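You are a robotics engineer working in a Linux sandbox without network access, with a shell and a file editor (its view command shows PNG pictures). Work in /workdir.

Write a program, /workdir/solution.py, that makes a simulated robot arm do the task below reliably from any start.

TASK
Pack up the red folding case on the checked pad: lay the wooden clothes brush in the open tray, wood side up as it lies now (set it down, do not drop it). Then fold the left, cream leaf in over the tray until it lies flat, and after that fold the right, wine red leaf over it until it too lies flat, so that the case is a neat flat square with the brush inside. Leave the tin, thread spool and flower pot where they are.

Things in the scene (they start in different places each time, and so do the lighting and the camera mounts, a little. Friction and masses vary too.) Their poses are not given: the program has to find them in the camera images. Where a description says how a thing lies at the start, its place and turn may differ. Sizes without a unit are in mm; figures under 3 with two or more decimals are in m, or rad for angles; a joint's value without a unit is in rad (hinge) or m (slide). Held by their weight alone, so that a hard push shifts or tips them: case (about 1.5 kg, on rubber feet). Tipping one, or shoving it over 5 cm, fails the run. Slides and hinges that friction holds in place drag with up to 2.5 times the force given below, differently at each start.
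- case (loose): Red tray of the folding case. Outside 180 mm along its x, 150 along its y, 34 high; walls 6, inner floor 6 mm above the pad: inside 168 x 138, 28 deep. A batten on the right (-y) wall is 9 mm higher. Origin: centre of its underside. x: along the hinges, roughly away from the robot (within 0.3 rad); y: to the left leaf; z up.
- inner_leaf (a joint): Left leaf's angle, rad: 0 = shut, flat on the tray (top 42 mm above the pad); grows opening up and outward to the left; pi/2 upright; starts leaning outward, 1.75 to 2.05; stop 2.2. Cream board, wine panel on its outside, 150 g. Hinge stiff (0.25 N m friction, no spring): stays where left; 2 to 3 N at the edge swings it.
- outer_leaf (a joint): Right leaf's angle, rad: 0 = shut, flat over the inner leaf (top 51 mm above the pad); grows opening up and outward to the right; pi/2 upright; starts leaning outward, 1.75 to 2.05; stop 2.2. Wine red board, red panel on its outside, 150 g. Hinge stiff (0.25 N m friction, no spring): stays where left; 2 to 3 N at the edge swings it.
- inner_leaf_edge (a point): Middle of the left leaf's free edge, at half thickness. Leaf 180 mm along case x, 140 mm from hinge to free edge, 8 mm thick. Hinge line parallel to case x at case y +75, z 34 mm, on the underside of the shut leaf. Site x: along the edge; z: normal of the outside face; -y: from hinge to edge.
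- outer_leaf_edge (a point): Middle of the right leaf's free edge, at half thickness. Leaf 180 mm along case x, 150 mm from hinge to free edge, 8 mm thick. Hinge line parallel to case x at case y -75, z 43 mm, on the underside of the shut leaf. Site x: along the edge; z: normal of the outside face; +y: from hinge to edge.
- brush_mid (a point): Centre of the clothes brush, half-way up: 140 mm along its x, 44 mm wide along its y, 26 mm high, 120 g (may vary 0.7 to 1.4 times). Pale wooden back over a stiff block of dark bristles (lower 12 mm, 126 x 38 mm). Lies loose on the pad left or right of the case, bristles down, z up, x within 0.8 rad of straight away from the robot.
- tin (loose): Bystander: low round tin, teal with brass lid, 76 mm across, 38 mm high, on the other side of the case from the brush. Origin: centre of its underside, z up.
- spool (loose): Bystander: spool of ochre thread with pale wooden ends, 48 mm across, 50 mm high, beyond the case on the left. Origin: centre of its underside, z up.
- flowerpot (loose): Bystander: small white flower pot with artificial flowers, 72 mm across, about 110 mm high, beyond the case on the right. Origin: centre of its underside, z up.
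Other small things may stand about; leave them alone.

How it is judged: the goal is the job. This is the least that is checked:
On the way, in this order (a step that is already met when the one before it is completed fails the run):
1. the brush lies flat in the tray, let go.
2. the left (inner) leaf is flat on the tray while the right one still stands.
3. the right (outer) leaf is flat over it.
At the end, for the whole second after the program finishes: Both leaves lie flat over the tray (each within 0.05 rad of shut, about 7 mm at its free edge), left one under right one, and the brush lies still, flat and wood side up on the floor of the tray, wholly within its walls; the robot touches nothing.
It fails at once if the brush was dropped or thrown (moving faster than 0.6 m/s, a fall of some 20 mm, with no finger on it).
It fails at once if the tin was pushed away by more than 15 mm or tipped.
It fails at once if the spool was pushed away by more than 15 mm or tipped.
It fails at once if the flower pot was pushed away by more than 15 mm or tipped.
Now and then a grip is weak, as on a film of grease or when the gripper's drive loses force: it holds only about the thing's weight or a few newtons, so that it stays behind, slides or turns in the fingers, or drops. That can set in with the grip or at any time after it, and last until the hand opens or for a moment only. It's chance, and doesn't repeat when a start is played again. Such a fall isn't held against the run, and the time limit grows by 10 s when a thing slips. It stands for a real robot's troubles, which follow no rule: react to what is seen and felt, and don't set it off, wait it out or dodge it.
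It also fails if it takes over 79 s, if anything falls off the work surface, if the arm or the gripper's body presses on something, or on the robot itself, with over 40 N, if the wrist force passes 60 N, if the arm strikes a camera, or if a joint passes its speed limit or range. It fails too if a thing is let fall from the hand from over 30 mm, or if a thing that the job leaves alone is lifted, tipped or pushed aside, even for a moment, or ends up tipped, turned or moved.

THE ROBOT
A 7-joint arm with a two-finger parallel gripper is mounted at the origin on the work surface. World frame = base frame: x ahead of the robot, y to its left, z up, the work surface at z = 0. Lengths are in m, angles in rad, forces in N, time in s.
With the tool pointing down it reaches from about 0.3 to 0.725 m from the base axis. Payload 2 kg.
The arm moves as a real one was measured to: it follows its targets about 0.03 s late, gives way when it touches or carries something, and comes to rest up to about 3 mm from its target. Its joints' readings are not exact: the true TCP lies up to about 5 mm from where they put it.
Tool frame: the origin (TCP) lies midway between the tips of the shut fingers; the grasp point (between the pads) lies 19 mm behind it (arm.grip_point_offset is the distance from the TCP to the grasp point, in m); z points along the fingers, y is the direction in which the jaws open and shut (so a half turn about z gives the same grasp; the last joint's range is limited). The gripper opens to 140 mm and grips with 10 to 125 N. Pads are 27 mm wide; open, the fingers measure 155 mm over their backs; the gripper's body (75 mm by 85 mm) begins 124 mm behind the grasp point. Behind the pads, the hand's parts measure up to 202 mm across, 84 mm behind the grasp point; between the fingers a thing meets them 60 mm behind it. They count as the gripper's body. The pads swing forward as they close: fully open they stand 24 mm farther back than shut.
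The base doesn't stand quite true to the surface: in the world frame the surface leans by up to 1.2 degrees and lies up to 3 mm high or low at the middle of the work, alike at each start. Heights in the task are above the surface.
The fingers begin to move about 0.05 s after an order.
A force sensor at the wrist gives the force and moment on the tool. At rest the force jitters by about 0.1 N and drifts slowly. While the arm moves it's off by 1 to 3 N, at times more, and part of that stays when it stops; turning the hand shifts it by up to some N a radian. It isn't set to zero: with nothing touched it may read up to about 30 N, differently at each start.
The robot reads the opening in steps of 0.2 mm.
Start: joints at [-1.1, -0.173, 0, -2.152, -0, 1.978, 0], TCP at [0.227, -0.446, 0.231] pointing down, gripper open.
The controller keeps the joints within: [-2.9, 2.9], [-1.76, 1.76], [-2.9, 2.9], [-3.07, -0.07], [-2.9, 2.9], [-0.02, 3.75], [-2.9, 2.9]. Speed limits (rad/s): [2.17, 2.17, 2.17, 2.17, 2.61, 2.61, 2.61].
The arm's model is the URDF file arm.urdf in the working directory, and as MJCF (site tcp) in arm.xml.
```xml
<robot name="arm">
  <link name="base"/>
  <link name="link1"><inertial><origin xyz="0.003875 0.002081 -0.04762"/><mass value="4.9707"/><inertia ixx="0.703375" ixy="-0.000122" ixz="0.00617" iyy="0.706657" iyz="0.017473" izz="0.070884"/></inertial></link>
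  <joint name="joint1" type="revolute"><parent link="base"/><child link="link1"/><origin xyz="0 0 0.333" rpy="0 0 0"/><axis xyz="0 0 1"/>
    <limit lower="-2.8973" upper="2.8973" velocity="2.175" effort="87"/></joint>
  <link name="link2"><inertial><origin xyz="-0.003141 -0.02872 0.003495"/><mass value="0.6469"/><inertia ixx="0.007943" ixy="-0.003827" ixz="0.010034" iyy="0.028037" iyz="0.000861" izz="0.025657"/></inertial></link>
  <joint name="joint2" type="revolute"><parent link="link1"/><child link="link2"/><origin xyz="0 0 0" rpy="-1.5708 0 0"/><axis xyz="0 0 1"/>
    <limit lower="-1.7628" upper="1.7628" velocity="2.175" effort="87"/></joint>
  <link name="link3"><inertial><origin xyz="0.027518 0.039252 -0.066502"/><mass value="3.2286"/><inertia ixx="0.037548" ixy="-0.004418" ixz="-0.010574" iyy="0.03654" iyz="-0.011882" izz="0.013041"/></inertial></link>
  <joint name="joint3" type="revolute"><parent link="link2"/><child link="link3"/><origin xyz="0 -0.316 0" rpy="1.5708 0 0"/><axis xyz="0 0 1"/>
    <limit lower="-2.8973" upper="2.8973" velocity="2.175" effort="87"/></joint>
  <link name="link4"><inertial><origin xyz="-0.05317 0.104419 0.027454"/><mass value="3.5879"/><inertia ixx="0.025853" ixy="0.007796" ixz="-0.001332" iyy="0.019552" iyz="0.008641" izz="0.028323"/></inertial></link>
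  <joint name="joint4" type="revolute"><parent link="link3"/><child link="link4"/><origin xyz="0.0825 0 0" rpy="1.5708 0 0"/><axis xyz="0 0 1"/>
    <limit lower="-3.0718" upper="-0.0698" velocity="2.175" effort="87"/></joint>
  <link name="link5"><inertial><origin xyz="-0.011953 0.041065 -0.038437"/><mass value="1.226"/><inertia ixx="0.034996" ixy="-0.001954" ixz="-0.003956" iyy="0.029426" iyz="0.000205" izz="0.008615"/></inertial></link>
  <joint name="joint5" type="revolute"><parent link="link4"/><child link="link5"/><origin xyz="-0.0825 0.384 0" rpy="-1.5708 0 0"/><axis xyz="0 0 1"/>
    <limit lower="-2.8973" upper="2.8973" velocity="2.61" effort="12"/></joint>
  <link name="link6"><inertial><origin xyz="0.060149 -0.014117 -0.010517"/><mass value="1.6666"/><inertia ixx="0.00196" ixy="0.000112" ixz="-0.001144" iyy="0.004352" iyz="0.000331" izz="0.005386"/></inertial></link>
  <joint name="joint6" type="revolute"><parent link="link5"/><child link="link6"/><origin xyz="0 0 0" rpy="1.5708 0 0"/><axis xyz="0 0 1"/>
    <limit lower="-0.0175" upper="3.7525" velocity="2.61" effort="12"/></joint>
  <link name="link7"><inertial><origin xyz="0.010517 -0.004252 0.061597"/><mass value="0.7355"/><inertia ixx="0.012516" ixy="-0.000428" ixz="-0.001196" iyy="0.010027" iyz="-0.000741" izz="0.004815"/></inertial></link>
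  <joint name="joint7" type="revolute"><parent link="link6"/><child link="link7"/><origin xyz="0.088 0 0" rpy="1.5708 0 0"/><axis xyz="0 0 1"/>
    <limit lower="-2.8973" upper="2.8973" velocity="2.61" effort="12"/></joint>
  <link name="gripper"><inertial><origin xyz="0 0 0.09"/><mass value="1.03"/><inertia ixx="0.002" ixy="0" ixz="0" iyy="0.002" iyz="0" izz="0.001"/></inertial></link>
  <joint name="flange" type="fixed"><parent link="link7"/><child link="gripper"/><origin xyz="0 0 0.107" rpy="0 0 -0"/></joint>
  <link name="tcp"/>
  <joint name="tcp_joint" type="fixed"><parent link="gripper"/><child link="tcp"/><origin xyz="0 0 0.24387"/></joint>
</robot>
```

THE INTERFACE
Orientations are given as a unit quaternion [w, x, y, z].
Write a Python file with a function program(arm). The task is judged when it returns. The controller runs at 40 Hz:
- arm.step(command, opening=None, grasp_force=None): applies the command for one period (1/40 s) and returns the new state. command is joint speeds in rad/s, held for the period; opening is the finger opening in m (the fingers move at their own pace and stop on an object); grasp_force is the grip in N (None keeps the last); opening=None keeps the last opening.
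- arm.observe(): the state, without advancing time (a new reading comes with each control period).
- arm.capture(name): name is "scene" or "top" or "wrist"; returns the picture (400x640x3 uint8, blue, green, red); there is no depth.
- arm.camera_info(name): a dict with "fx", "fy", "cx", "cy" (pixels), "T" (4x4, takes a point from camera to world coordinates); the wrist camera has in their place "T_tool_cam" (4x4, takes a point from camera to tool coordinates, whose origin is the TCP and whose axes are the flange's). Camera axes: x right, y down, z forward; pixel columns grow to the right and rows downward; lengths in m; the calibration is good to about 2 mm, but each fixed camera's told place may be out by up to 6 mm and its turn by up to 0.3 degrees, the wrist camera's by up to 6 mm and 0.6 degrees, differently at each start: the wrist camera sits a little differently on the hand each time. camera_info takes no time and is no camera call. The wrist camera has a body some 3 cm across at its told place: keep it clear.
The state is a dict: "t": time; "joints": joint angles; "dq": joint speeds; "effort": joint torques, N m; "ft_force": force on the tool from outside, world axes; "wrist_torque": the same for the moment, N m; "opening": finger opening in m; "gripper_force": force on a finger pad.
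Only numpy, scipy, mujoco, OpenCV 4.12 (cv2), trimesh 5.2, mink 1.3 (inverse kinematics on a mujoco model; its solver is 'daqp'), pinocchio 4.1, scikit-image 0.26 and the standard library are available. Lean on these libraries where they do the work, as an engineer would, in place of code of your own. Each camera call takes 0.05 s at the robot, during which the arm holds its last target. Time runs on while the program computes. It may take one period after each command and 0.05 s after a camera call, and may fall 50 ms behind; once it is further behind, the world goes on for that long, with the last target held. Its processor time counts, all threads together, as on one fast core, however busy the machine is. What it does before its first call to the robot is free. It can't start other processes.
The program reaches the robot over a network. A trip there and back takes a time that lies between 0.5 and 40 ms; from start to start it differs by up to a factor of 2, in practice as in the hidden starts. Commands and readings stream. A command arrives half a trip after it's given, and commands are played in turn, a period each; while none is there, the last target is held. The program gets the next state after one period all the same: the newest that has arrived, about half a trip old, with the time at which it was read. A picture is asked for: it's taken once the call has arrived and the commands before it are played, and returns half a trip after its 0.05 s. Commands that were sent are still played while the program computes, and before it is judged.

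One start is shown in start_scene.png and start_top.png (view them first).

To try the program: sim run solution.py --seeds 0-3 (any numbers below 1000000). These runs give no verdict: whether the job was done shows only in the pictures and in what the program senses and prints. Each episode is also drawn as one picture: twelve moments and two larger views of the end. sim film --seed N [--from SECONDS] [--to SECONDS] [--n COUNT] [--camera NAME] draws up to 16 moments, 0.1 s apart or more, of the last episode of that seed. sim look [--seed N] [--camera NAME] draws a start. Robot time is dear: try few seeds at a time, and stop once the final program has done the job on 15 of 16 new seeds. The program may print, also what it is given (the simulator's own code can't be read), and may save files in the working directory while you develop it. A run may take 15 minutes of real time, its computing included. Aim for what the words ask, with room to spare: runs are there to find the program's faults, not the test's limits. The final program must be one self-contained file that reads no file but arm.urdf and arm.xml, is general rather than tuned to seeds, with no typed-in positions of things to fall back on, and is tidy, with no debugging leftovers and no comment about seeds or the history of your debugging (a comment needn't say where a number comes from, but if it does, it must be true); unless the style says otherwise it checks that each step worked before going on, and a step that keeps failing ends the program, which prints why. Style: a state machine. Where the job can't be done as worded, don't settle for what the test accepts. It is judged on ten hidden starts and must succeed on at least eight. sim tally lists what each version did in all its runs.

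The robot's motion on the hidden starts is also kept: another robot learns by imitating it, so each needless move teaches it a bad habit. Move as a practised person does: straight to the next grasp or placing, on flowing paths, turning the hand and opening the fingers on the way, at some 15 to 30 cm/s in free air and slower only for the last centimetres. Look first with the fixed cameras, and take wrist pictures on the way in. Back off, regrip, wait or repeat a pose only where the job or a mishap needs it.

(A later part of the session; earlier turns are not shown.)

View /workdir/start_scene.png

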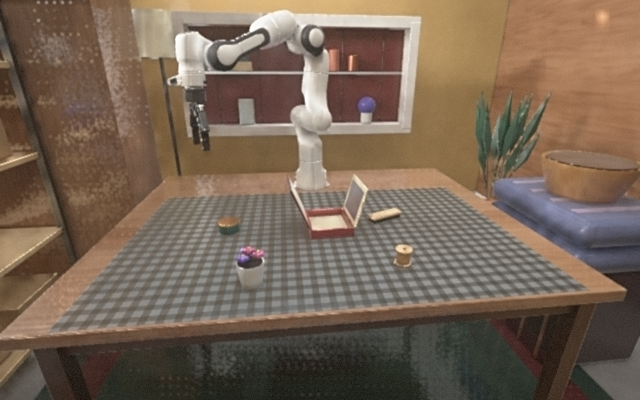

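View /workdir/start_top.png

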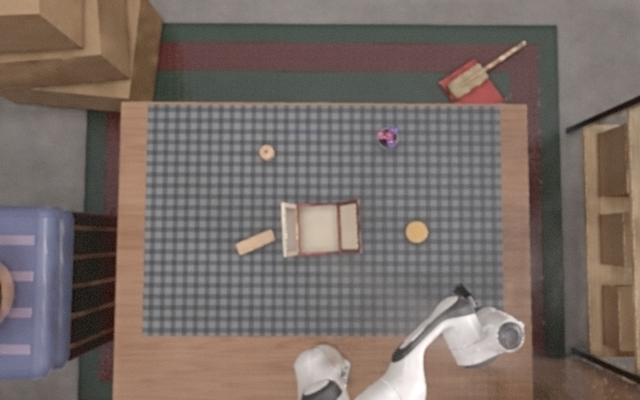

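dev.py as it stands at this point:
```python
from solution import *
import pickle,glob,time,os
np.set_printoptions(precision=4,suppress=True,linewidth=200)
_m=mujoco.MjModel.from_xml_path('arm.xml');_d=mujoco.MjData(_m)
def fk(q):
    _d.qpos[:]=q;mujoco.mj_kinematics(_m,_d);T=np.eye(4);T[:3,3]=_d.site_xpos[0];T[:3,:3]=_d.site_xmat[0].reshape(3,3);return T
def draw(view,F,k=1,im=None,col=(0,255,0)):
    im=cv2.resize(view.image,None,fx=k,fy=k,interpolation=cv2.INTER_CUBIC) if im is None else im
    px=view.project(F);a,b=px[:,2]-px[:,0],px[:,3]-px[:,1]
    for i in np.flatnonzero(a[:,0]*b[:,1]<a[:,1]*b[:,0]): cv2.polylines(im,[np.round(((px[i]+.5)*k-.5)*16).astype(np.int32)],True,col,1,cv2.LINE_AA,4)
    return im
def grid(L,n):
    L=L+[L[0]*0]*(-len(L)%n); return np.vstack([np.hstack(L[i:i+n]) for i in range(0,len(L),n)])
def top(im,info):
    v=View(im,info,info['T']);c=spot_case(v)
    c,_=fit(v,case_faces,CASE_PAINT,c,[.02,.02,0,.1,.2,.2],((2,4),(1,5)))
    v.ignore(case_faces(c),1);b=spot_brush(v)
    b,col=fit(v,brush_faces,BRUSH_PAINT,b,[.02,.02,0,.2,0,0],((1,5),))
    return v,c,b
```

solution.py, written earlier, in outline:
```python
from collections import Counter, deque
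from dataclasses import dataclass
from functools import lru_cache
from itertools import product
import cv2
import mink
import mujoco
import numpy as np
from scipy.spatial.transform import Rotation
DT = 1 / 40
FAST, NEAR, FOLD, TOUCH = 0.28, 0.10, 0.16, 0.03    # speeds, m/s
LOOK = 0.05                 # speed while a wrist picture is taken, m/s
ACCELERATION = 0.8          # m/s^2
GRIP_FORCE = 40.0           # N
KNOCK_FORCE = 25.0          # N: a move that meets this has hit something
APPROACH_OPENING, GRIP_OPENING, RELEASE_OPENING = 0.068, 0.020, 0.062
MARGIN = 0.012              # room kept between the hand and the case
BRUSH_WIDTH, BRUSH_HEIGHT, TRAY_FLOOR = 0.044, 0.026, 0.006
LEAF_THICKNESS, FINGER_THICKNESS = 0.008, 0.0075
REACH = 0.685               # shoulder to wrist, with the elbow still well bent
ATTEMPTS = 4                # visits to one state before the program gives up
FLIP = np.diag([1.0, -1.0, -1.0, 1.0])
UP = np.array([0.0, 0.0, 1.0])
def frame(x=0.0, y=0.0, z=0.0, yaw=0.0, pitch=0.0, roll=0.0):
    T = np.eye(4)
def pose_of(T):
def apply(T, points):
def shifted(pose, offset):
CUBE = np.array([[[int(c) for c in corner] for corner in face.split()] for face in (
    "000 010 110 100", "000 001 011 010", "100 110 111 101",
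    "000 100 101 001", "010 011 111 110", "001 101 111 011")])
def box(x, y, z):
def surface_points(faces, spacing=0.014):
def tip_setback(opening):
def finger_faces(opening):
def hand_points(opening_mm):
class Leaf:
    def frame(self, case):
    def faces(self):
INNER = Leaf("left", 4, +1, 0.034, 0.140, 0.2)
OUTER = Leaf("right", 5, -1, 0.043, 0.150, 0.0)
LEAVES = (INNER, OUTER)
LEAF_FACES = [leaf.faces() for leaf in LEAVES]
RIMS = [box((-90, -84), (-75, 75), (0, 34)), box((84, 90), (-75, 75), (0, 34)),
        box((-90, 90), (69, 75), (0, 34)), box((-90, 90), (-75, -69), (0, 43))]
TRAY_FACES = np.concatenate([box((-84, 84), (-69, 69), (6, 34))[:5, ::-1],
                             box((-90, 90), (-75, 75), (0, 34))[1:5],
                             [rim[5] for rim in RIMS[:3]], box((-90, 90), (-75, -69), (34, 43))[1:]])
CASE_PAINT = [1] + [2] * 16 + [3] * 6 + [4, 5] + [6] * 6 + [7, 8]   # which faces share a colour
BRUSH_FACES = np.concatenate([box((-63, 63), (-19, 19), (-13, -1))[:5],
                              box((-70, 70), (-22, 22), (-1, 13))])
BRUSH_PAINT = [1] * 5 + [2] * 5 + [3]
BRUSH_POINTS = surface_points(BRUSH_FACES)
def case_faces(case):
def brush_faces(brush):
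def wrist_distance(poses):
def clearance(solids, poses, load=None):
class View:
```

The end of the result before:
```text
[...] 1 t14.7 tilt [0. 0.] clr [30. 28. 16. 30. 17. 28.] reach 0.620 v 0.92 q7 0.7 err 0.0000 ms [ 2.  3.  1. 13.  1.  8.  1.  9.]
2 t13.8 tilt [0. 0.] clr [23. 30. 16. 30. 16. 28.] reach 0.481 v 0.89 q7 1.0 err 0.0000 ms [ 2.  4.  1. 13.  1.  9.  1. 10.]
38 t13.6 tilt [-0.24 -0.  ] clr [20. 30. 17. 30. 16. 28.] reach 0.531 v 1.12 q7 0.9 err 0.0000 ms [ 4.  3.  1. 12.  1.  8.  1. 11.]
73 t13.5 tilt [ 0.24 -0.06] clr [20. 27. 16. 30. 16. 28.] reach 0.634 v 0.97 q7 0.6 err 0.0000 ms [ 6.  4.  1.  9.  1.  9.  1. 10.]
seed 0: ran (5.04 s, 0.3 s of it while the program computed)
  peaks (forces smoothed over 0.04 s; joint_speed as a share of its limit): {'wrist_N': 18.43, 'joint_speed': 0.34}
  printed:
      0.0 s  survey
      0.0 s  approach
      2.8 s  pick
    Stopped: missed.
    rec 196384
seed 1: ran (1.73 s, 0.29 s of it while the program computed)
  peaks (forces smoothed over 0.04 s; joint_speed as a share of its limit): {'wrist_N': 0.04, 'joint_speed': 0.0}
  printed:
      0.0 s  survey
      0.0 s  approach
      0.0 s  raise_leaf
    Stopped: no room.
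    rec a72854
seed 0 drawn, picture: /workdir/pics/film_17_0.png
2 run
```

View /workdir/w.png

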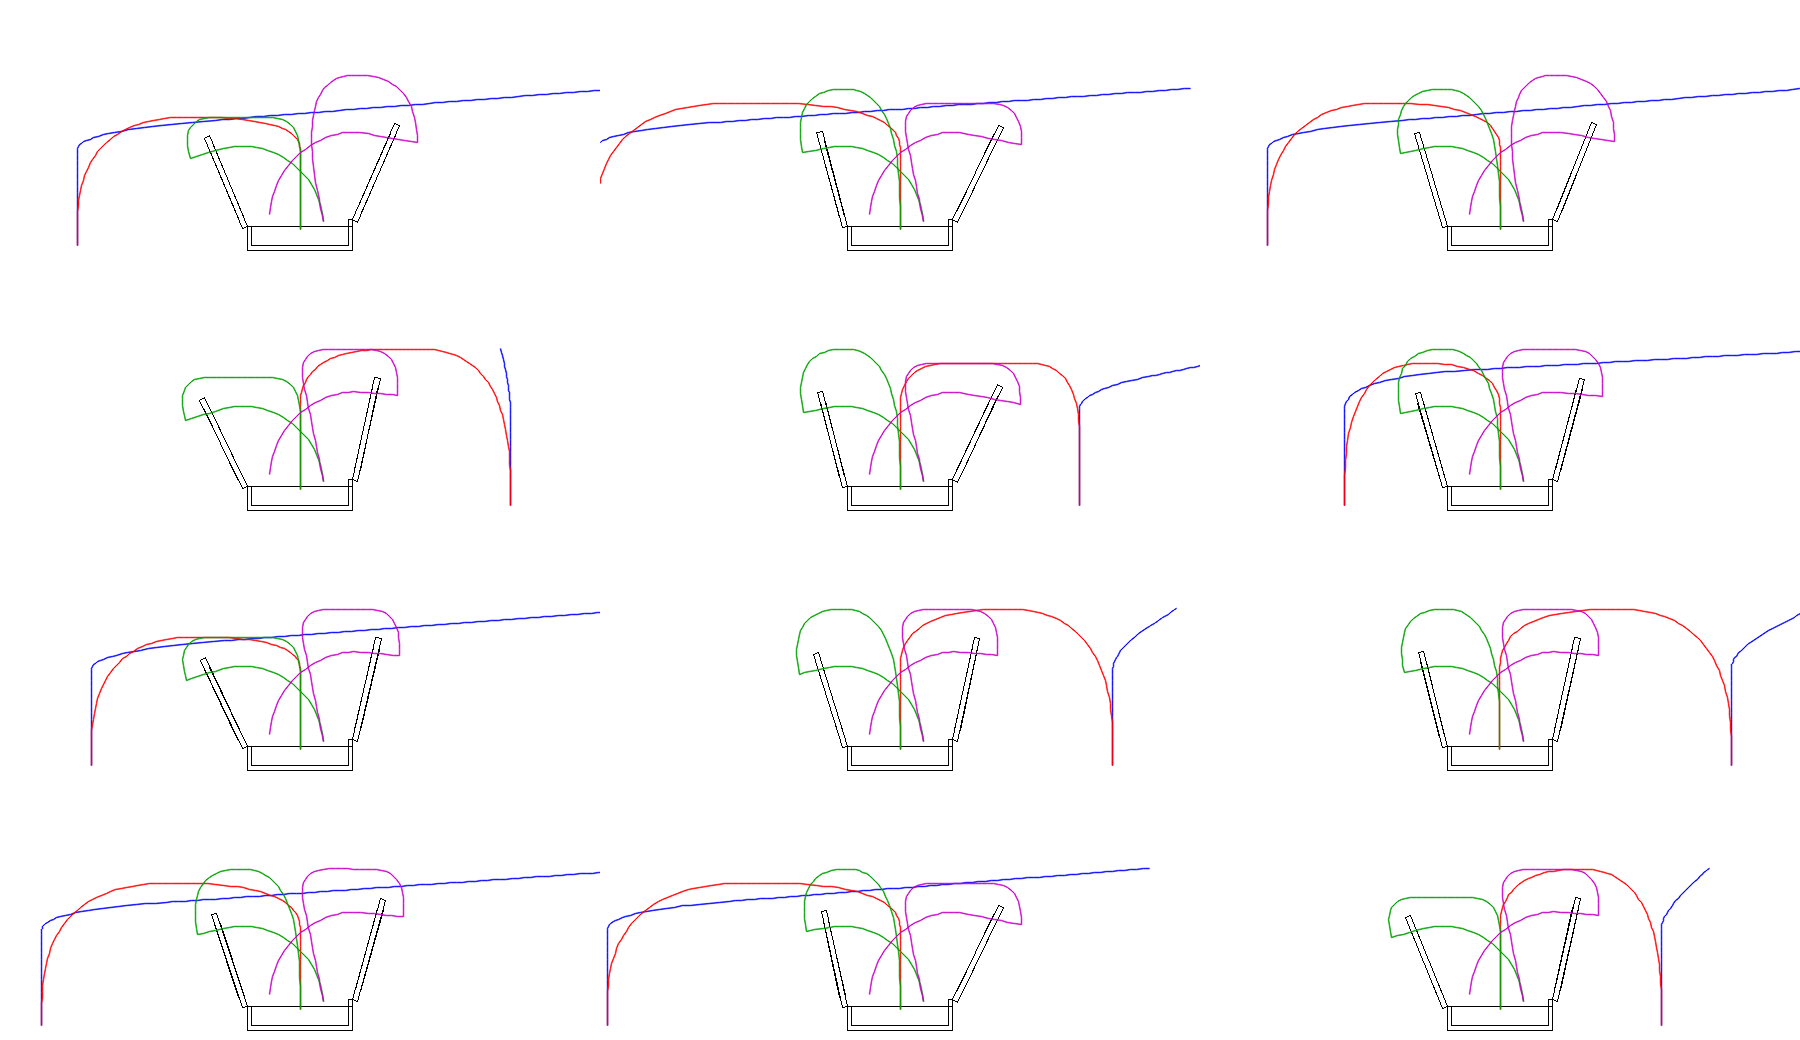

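```bash
cd /workdir; cat > show.py <<'E'
from dev import *
import sys
ims=[]
for h in sys.argv[1].split(','):
    R=pickle.load(open(f'data/r_{h}.pkl','rb'))
    for i,p in enumerate(R['pics']):
        im=p['im'].copy();F=[f for f in R['fits'] if f['pic']==i]
        for f in F:
            im=draw(View(p['im'],p['info'],f['T']),f['faces'],1,im)
            print(h,p['name'],round(p['after']['t'],2),f['p'],'d',(f['p']-f['guess']).round(4),'ms',round(f['dt']*1e3),f['col'][[0,1,2,3]].round().astype(int).tolist())
        if F or p['name']=='scene' or i>1:ims.append(im)
    if len(sys.argv)>2:
        t0,t1,n=map(float,sys.argv[2:5])
        for c,o,s in R['steps'][::int(n)]:
            if t0<=s['t']<=t1:print('%.3f'%s['t'],(fk(s['joints'])[:3,3]*1e3).round(1),s['ft_force'].round(1),s['wrist_torque'].round(2),round(o,4),round(s['opening'],4),round(s['gripper_force'],1))
cv2.imwrite('w.png',grid(ims,3))
E
python show.py 196384,a72854 2.7 5 1
```

View /workdir/w.png

```text
196384 top 0.06 [ 0.5898 -0.0605  0.     -0.294   1.9757  2.0566] d [-0.0002  0.0045  0.      0.026   0.0757  0.1566] ms 36 [[2, 0, 38], [18, 29, 58], [41, 33, 35], [17, 29, 70]]
196384 top 0.06 [ 0.5417 -0.268   0.013   0.9374  0.      0.    ] d [ 0.0017  0.002   0.     -0.0051  0.      0.    ] ms 4 [[2, 0, 38], [0, 0, 0], [31, 34, 12], [37, 43, 54]]
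196384 wrist 2.77 [ 0.5405 -0.2636  0.0032  0.9526  0.      0.    ] d [-0.0012  0.0044 -0.0098  0.0152  0.      0.    ] ms 12 [[2, 1, 26], [0, 0, 0], [19, 25, 39], [38, 48, 50]]
2.708 [ 533.3 -297.9  136.6] [ 2.5  4.7 -8.5] [-0.23 -0.12 -0.02] 0.068 0.0682 0.0
2.800 [ 535.1 -297.2  129.7] [ 2.5  4.1 -9.6] [-0.26 -0.   -0.03] 0.068 0.0679 0.0
2.825 [ 534.8 -297.5  129.3] [ 1.3  3.9 -7.9] [-0.28  0.08 -0.03] 0.068 0.0679 0.0
2.850 [ 534.7 -297.9  129.2] [ 1.3  2.9 -6.8] [-0.35  0.07 -0.03] 0.068 0.0679 0.0
2.875 [ 534.5 -298.   129.1] [ 1.3  2.7 -6.3] [-0.36  0.06 -0.02] 0.068 0.0679 0.0
2.900 [ 534.4 -297.8  128.8] [ 1.8  2.5 -5.6] [-0.37  0.01 -0.05] 0.068 0.0679 0.0
2.925 [ 534.3 -297.2  127.9] [ 2.2  2.5 -5.5] [-0.38  0.02 -0.04] 0.068 0.0679 0.0
2.950 [ 534.1 -296.3  126.5] [ 1.8  2.8 -4.6] [-0.37  0.04 -0.03] 0.068 0.0679 0.0
2.975 [ 533.9 -295.   124.4] [ 1.4  2.6 -4.7] [-0.35  0.06 -0.03] 0.068 0.0679 0.0
3.000 [ 533.8 -293.5  121.5] [ 0.4  1.5 -4.3] [-0.34  0.08 -0.03] 0.068 0.0679 0.0
3.025 [ 533.9 -291.8  117.8] [ 0.8  1.9 -3.3] [-0.31  0.08 -0.02] 0.068 0.0679 0.0
3.050 [ 534.1 -289.9  113.4] [ 0.9  2.2 -3.9] [-0.31  0.07 -0.02] 0.068 0.0679 0.0
3.075 [ 534.4 -287.9  108.2] [ 1.2  4.5 -4.2] [-0.29  0.07 -0.02] 0.068 0.0679 0.0
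3.100 [ 534.9 -285.7  102.4] [ 2.1  4.6 -4.8] [-0.3   0.06 -0.02] 0.068 0.0679 0.0
3.125 [ 535.4 -283.5   96.1] [ 1.4  3.7 -6.1] [-0.3   0.03 -0.03] 0.068 0.0679 0.0
3.150 [ 536.  -281.2   89.4] [ 1.8  3.7 -6.4] [-0.28  0.03 -0.02] 0.068 0.0679 0.0
3.175 [ 536.5 -278.9   82.4] [ 1.2  3.2 -7.3] [-0.29  0.04 -0.01] 0.068 0.0679 0.0
3.200 [ 537.1 -276.5   75.3] [ 1.1  2.9 -7. ] [-0.28  0.03 -0.02] 0.068 0.0679 0.0
3.225 [ 537.6 -274.2   68.1] [ 1.4  2.3 -6.9] [-0.27  0.03 -0.02] 0.068 0.0679 0.0
3.250 [ 538.1 -272.    61.1] [ 1.7  3.5 -7.2] [-0.27  0.03 -0.02] 0.068 0.0679 0.0
3.275 [ 538.6 -270.    54.3] [ 2.   3.9 -7.3] [-0.24  0.04 -0.02] 0.068 0.0679 0.0
3.300 [ 539.1 -268.1   48. ] [ 1.8  3.7 -8.8] [-0.23  0.04 -0.02] 0.068 0.0679 0.0
3.325 [ 539.6 -266.5   42.2] [ 2.8  3.2 -9.1] [-0.21  0.04 -0.02] 0.068 0.0679 0.0
3.350 [ 540.1 -265.2   37. ] [ 1.2  3.2 -8.7] [-0.22  0.03 -0.01] 0.068 0.0679 0.0
3.375 [ 540.6 -264.3   32.4] [ 1.1  3.8 -9.4] [-0.21  0.02 -0.02] 0.068 0.0679 0.0
3.400 [ 541.  -263.6   28.6] [ 1.1  3.9 -8.2] [-0.21  0.03 -0.03] 0.068 0.0679 0.0
3.425 [ 541.3 -263.3   25.3] [ 1.2  4.3 -8.2] [-0.23  0.02 -0.02] 0.068 0.0679 0.0
3.450 [ 541.5 -263.2   22.7] [ 1.3  4.2 -7.7] [-0.24  0.03 -0.02] 0.068 0.0679 0.0
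3.475 [ 541.6 -263.3   20.5] [ 1.6  4.3 -8.3] [-0.26  0.03 -0.03] 0.068 0.0679 0.0
3.500 [ 541.7 -263.4   18.7] [ 1.9  4.  -8.1] [-0.29  0.03 -0.02] 0.068 0.0679 0.0
3.525 [ 541.7 -263.5   17. ] [ 2.   3.6 -7.7] [-0.31  0.03 -0.03] 0.068 0.0679 0.0
3.550 [ 541.6 -263.6   15.4] [ 1.7  3.  -7.4] [-0.31  0.03 -0.03] 0.068 0.0679 0.0
3.575 [ 541.5 -263.6   13.8] [ 1.6  3.1 -6.7] [-0.31  0.03 -0.01] 0.068 0.0679 0.0
3.600 [ 541.5 -263.6   11.9] [ 1.1  3.7 -7.2] [-0.28  0.02 -0.03] 0.068 0.0679 0.0
3.625 [ 541.3 -263.5    9.8] [ 1.1  3.2 -7.3] [-0.28  0.03 -0.02] 0.068 0.0679 0.0
3.650 [ 541.2 -263.5    7.6] [ 1.   3.5 -7. ] [-0.28  0.02 -0.02] 0.068 0.0679 0.0
3.675 [ 541.1 -263.4    5.1] [ 0.8  3.3 -6.9] [-0.28  0.04 -0.01] 0.068 0.0679 0.0
3.700 [ 541.1 -263.4    2.6] [ 1.3  3.2 -7.1] [-0.29  0.05 -0.03] 0.068 0.0679 0.0
3.725 [ 541.2 -263.5    0.5] [-9.9  7.5 47.1] [3.16 3.68 0.39] 0.02 0.0682 35.7
a72854 top 0.07 [ 0.5672 -0.0453  0.      0.2711  1.8457  1.8871] d [ 0.0022 -0.0003  0.      0.0311 -0.0543 -0.0129] ms 27 [[3, 0, 40], [20, 32, 67], [50, 36, 40], [16, 26, 62]]
a72854 top 0.07 [ 0.9548 -0.5243  0.013  -1.4807  0.      0.    ] d [ 0.0098 -0.0193  0.      0.0901  0.      0.    ] ms 8 [[5, 4, 33], [0, 0, 0], [42, 36, 38], [71, 41, 30]]
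```

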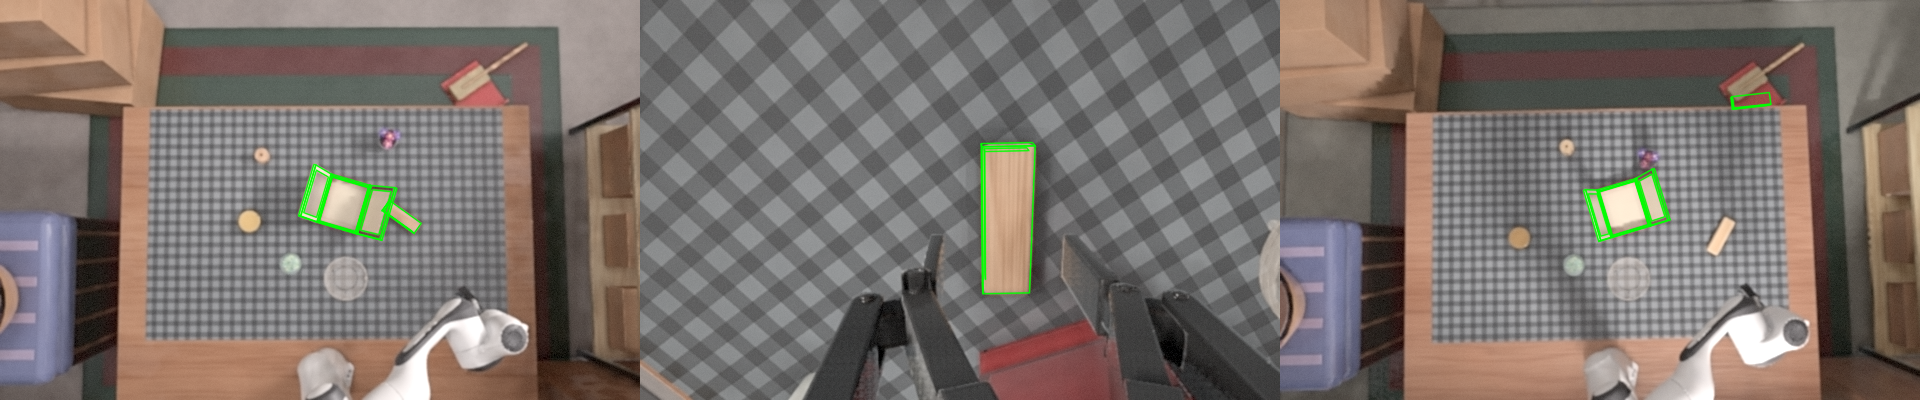

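```bash
cd /workdir; cat > t6.py <<'E'
from dev import *
from scipy.optimize import minimize
def pts(view,mask,step=2):
    g=view.tint[...,2];hp=(g-cv2.GaussianBlur(g,(0,0),12 if step>1 else 5))/cv2.GaussianBlur(g,(0,0),12)
    ok=cv2.erode(((abs(cv2.blur(view.tint[...,0],(3,3)))<9)&(abs(cv2.blur(view.tint[...,1],(3,3)))<9)&mask).astype(np.uint8),np.ones((7,7)))>0
    v,u=np.nonzero(ok[::step,::step]);u=u*step;v=v*step
    return np.c_[(np.c_[u,v]-view.centre)/view.focal],np.clip(hp[v,u],-.3,.3)
def ground(view,n,h=0,a=0,b=0,k=0):
    n=n*(1+k*(n**2).sum(1,keepdims=True));d=np.c_[n,np.ones(len(n))]@view.T[:3,:3].T;o=view.T[:3,3]
    t=(h-o[2])/(d[:,2]-a*d[:,0]-b*d[:,1]);return o+d*t[:,None]
def amp(P,w,f,th):
    x=P[:,0]*np.cos(th)+P[:,1]*np.sin(th);y=P[:,1]*np.cos(th)-P[:,0]*np.sin(th)
    return abs((w*np.exp(2j*np.pi*x*f)).mean())+abs((w*np.exp(2j*np.pi*y*f)).mean())
def top_period(im,info):
    v=View(im,info,info['T']);m=np.zeros((400,640),bool);m[125:320,165:480]=1;n,w=pts(v,m,1);P=ground(v,n)
    f0=max(np.arange(20,35,.2),key=lambda f:amp(P,w,f,0))
    r=minimize(lambda x:-amp(ground(v,n,0,x[2]/100,x[3]/100,x[4]/10),w,x[0],x[1]/100),[f0,0,0,0,0],method='Powell');return 1e3/r.x[0],r.x[1:]
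def height(v,per):
    n,w=pts(v,v.clear>.5,3)
    x0=max(product(np.arange(-20,21,4.),np.arange(-2,2.1,.5)),key=lambda x:amp(ground(v,n,x[0]/1e3),w,1/per,x[1]/100))
    r=minimize(lambda x:-amp(ground(v,n,x[0]/1e3,x[2]/100,x[3]/100,x[4]/100),w,1/per,x[1]/100),[*x0,0,0,0],method='Powell');return r.x
if __name__=='__main__':
  for f in sorted(glob.glob('data/p_*.pkl')):
    d=pickle.load(open(f,'rb'));print(top_period(d['top'],d['top_info']))
E
python t6.py; python - <<'E'
import pickle,cv2,numpy as np
R=pickle.load(open('/workdir/data/r_196384.pkl','rb'));a=R['pics'][2]['im'][130:305,325:415]
l,p=pickle.load(open('/workdir/data/m_f20e92.pkl','rb'));b=p[10]['im'][0:175,390:540]
l,p=pickle.load(open('/workdir/data/m_ce3080.pkl','rb'));c=p[4]['im'][110:285,150:250]
cv2.imwrite('/workdir/w.png',cv2.resize(np.hstack([a,b,c]),None,fx=5,fy=5,interpolation=cv2.INTER_CUBIC))
E
```

View /workdir/w.png

```text
(np.float64(40.08751013299375), array([-0.3422, -0.9041, -0.0645, -0.0604]))
(np.float64(40.06820584256471), array([ 0.0956, -0.8245, -0.4107, -0.0616]))
(np.float64(40.11432624981191), array([-0.2067, -0.8954, -0.1656, -0.0085]))
(np.float64(39.99073335187786), array([-0.4236, -1.0666, -0.1288, -0.08  ]))
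(np.float64(40.06471317534082), array([-0.2836, -0.9817, -0.2459, -0.0986]))
(np.float64(40.06198924675476), array([ 0.2053, -1.2634, -0.2432, -0.0892]))
(np.float64(40.02348001342107), array([ 0.1955, -0.4162, -0.143 , -0.0086]))
(np.float64(39.93435552010435), array([-0.3861, -0.8206, -0.1285, -0.0906]))
(np.float64(40.02099727761183), array([ 0.0435, -1.0949,  0.2077, -0.1144]))
(np.float64(40.012872745258534), array([-0.1713, -1.0344,  0.349 , -0.0047]))
(np.float64(40.15353716431669), array([-0.2704, -0.5842, -0.0077, -0.0474]))
(np.float64(40.10768925341027), array([-0.0017, -0.7437, -0.1995,  0.0372]))
```

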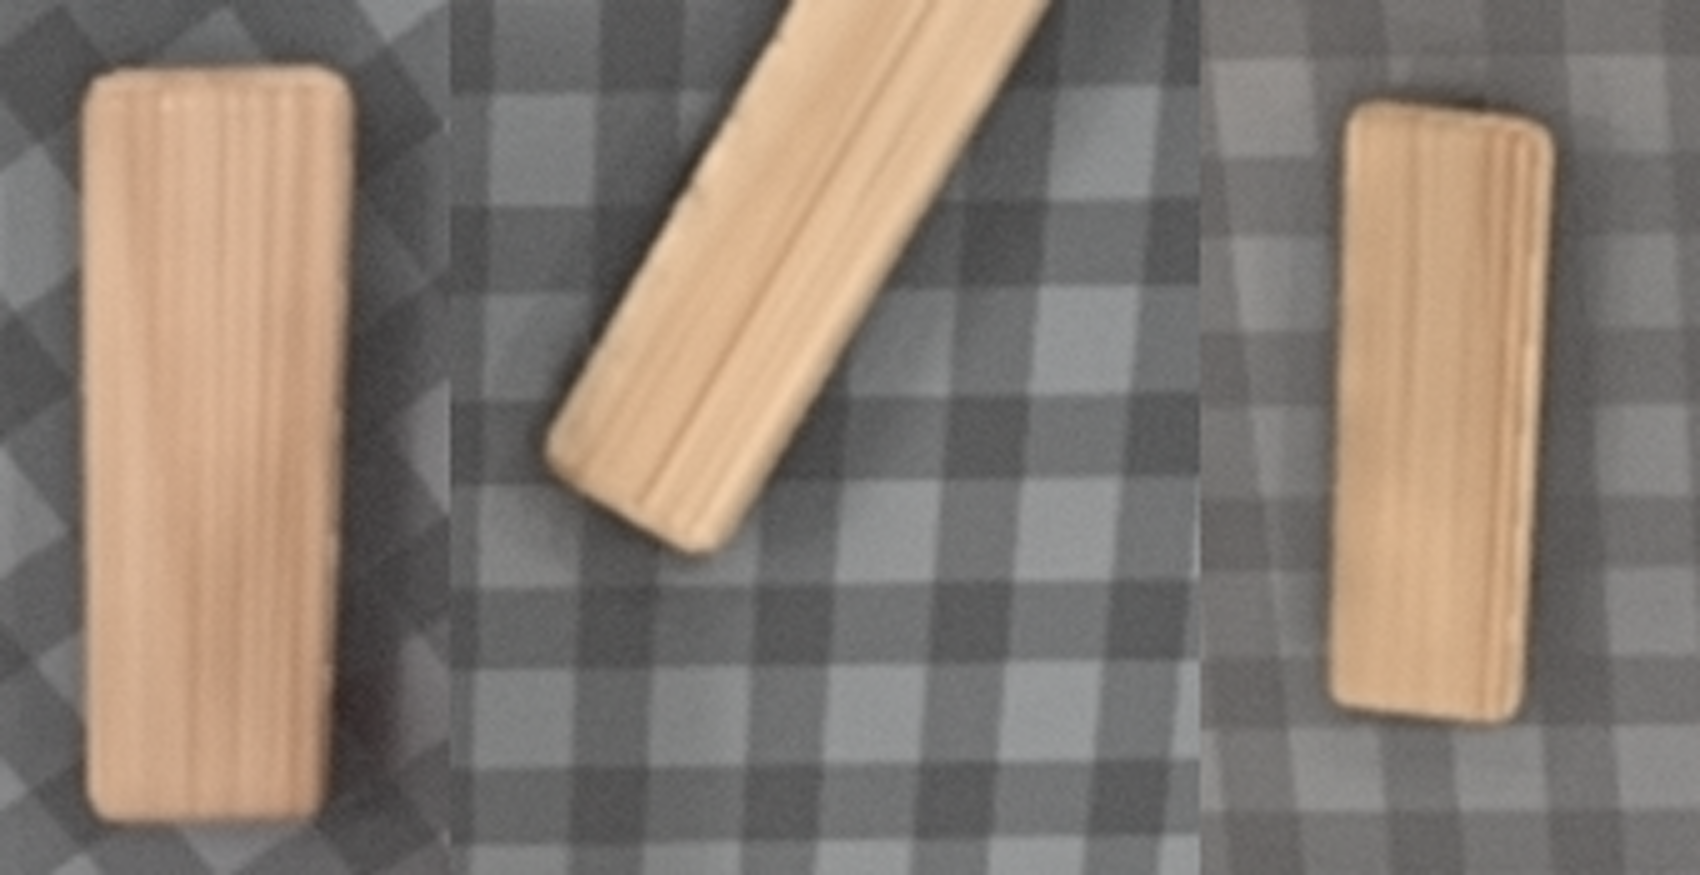

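```bash
cd /workdir; cat > t7.py <<'E'
from t6 import *
def wv(p,mount):
    T=fk(.5*(p['before']['joints']+p['after']['joints']));v=View(p['im'],p['info'],T@mount);v.ignore(apply(T,finger_faces(p['after']['opening'])));return v,T
def mnt(p):
    M=p['info']['T_tool_cam'].copy();M[:3,3]+=mount_error(View(p['im'],p['info'],M),.14);return M
F=np.concatenate([box((-63,63),(-19,19),(-13,-1))[:5],box((-69.5,69.5),(-21.5,21.5),(3,10))])
bf=lambda p:apply(frame(*p),F)
sets=[(pickle.load(open(f,'rb'))[1],2,(3,4,6,7,10)) for f in sorted(glob.glob('data/m_*.pkl'))]+[(pickle.load(open('data/r_196384.pkl','rb'))['pics'],1,(2,))]
import solution;solution.MAP=MAP[:115]
for pics,k0,ks in sets:
    M=mnt(pics[k0]);_,c,b=top(pics[0]['im'],pics[0]['info']);print('top',c,b,(M-pics[k0]['info']['T_tool_cam'])[:3,3])
    for k in ks:
        v,T=wv(pics[k],M);x=height(v,.04);hz=lambda p:x[0]+10*x[2]*p[0]+10*x[3]*p[1]
        print(k,'plane',x.round(2),'under tcp %.1f'%hz(T[:3,3]))
        c2,_=fit(v,case_faces,CASE_PAINT,c,(.02,.02,.01,.05,.05,.05),((6,4),(4,4)));print('     case',c2,'pad %.1f'%hz(c2))
        px=v.project(b[:3])
        if 50<px[0]<590 and 20<px[1]<300:
            v.ignore(case_faces(c2),6)
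            b2,_=fit(v,bf,[1]*5+[2]*6,b,(.03,.03,.02,.2,0,0),((6,4),(3,3),(2,3)));print('     brush',b2,'z-13 %.1f pad %.1f'%(b2[2]*1e3-13,hz(b2)))
E
OMP_NUM_THREADS=1 python t7.py
```

```text
top [ 0.5672 -0.0453  0.      0.2711  1.8457  1.8871] [ 0.4562 -0.3957  0.013  -0.5341  0.      0.    ] [-0.0003 -0.0023  0.004 ]
3 plane [ 1.84  1.58 -0.87 -0.57 -0.06] under tcp -0.8
     case [ 0.572  -0.052   0.0029  0.285   1.8412  1.8902] pad -2.8
     brush [ 0.4688 -0.4069  0.0081 -0.5231  0.      0.    ] z-13 -4.9 pad 0.1
4 plane [ 1.79  1.59 -0.89 -0.59 -0.1 ] under tcp -0.9
     case [ 0.5722 -0.0512  0.0013  0.2815  1.8445  1.8879] pad -3.0
     brush [ 0.4692 -0.4073  0.0058 -0.523   0.      0.    ] z-13 -7.2 pad 0.0
6 plane [ 2.42  1.53 -1.17 -0.78  0.05] under tcp -2.5
     case [ 0.5746 -0.0502  0.0018  0.2767  1.8208  1.8697] pad -3.9
     brush [ 0.471  -0.4121  0.001  -0.5208  0.      0.    ] z-13 -12.0 pad 0.1
7 plane [ 1.45  1.49 -0.98 -0.73 -0.1 ] under tcp -3.8
     case [ 0.5758 -0.0547  0.0038  0.2922  1.8466  1.8467] pad -3.8
10 plane [ 0.31  1.51 -0.55 -0.87 -0.4 ] under tcp -4.6
     case [ 0.5789 -0.0543  0.0041  0.2828  1.9128  1.8866] pad -2.4
top [ 0.4916  0.0768  0.     -0.2462  1.9305  1.9748] [ 0.4939 -0.442   0.013  -0.1327  0.      0.    ] [-0.0027  0.0027  0.002 ]
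3 plane [ 2.86  0.75 -1.55  0.14  0.11] under tcp -5.0
     case [ 0.4825  0.0819  0.0011 -0.2434  1.9305  1.9786] pad -4.5
     brush [ 0.4918 -0.4398  0.0051 -0.121   0.      0.    ] z-13 -7.9 pad -5.4
4 plane [ 2.84  0.77 -1.51  0.14  0.09] under tcp -4.8
     case [ 0.4823  0.0823  0.0005 -0.2418  1.9305  1.9763] pad -4.3
     brush [ 0.4919 -0.4397  0.0051 -0.12    0.      0.    ] z-13 -7.9 pad -5.2
6 plane [ 2.66  0.8  -1.5  -0.02 -0.13] under tcp -5.0
     case [ 0.4825  0.0824  0.0045 -0.2395  1.9353  1.975 ] pad -4.6
     brush [ 0.4926 -0.4385  0.0056 -0.1178  0.      0.    ] z-13 -7.4 pad -4.6
7 plane [ 1.5   0.63 -1.29 -0.12 -0.01] under tcp -5.5
     case [ 0.4831  0.079   0.0014 -0.2421  1.9343  1.9598] pad -4.8
10 plane [ 0.71  0.72 -0.7  -0.19 -0.14] under tcp -3.3
     case [ 0.4849  0.0774  0.0012 -0.2337  1.9284  1.9948] pad -2.8
top [0.4476 0.0112 0.     0.045  1.7745 1.8824] [ 0.3548  0.3642  0.013  -0.5121  0.      0.    ] [0.0017 0.0013 0.0047]
3 plane [ 2.51  1.32 -0.91 -0.66 -0.25] under tcp -0.1
     case [ 0.4455  0.0231 -0.0057  0.0611  1.7745  1.8731] pad -1.7
4 plane [ 2.47  1.33 -0.89 -0.67 -0.25] under tcp -0.0
     case [ 0.4456  0.0226 -0.0046  0.0603  1.7745  1.8736] pad -1.6
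6 plane [ 2.96  1.25 -0.97 -1.03  0.03] under tcp -0.6
     case [0.4455 0.0216 0.0037 0.0536 1.7959 1.9238] pad -1.6
7 plane [ 3.69  1.21 -0.92 -1.09  0.49] under tcp -1.3
     case [0.4461 0.0177 0.0036 0.0609 1.7593 1.8611] pad -0.6
10 plane [ 2.36  1.23 -0.52 -1.17  0.07] under tcp -3.1
     case [0.4491 0.016  0.0047 0.0616 1.7977 1.8925] pad -0.2
     brush [ 0.3514  0.3713  0.0033 -0.4984  0.      0.    ] z-13 -9.7 pad -3.8
top [ 0.5898 -0.0605  0.     -0.294   1.9757  2.0566] [ 0.5417 -0.268   0.013   0.9374  0.      0.    ] [-0.0017  0.003   0.0037]
2 plane [ 0.94  1.59 -0.19 -0.14 -0.06] under tcp 0.3
     case [ 0.5815 -0.0577  0.0014 -0.2818  1.9757  2.0388] pad -0.1
     brush [ 0.5401 -0.2645  0.0086  0.9511  0.      0.    ] z-13 -4.4 pad 0.3
```

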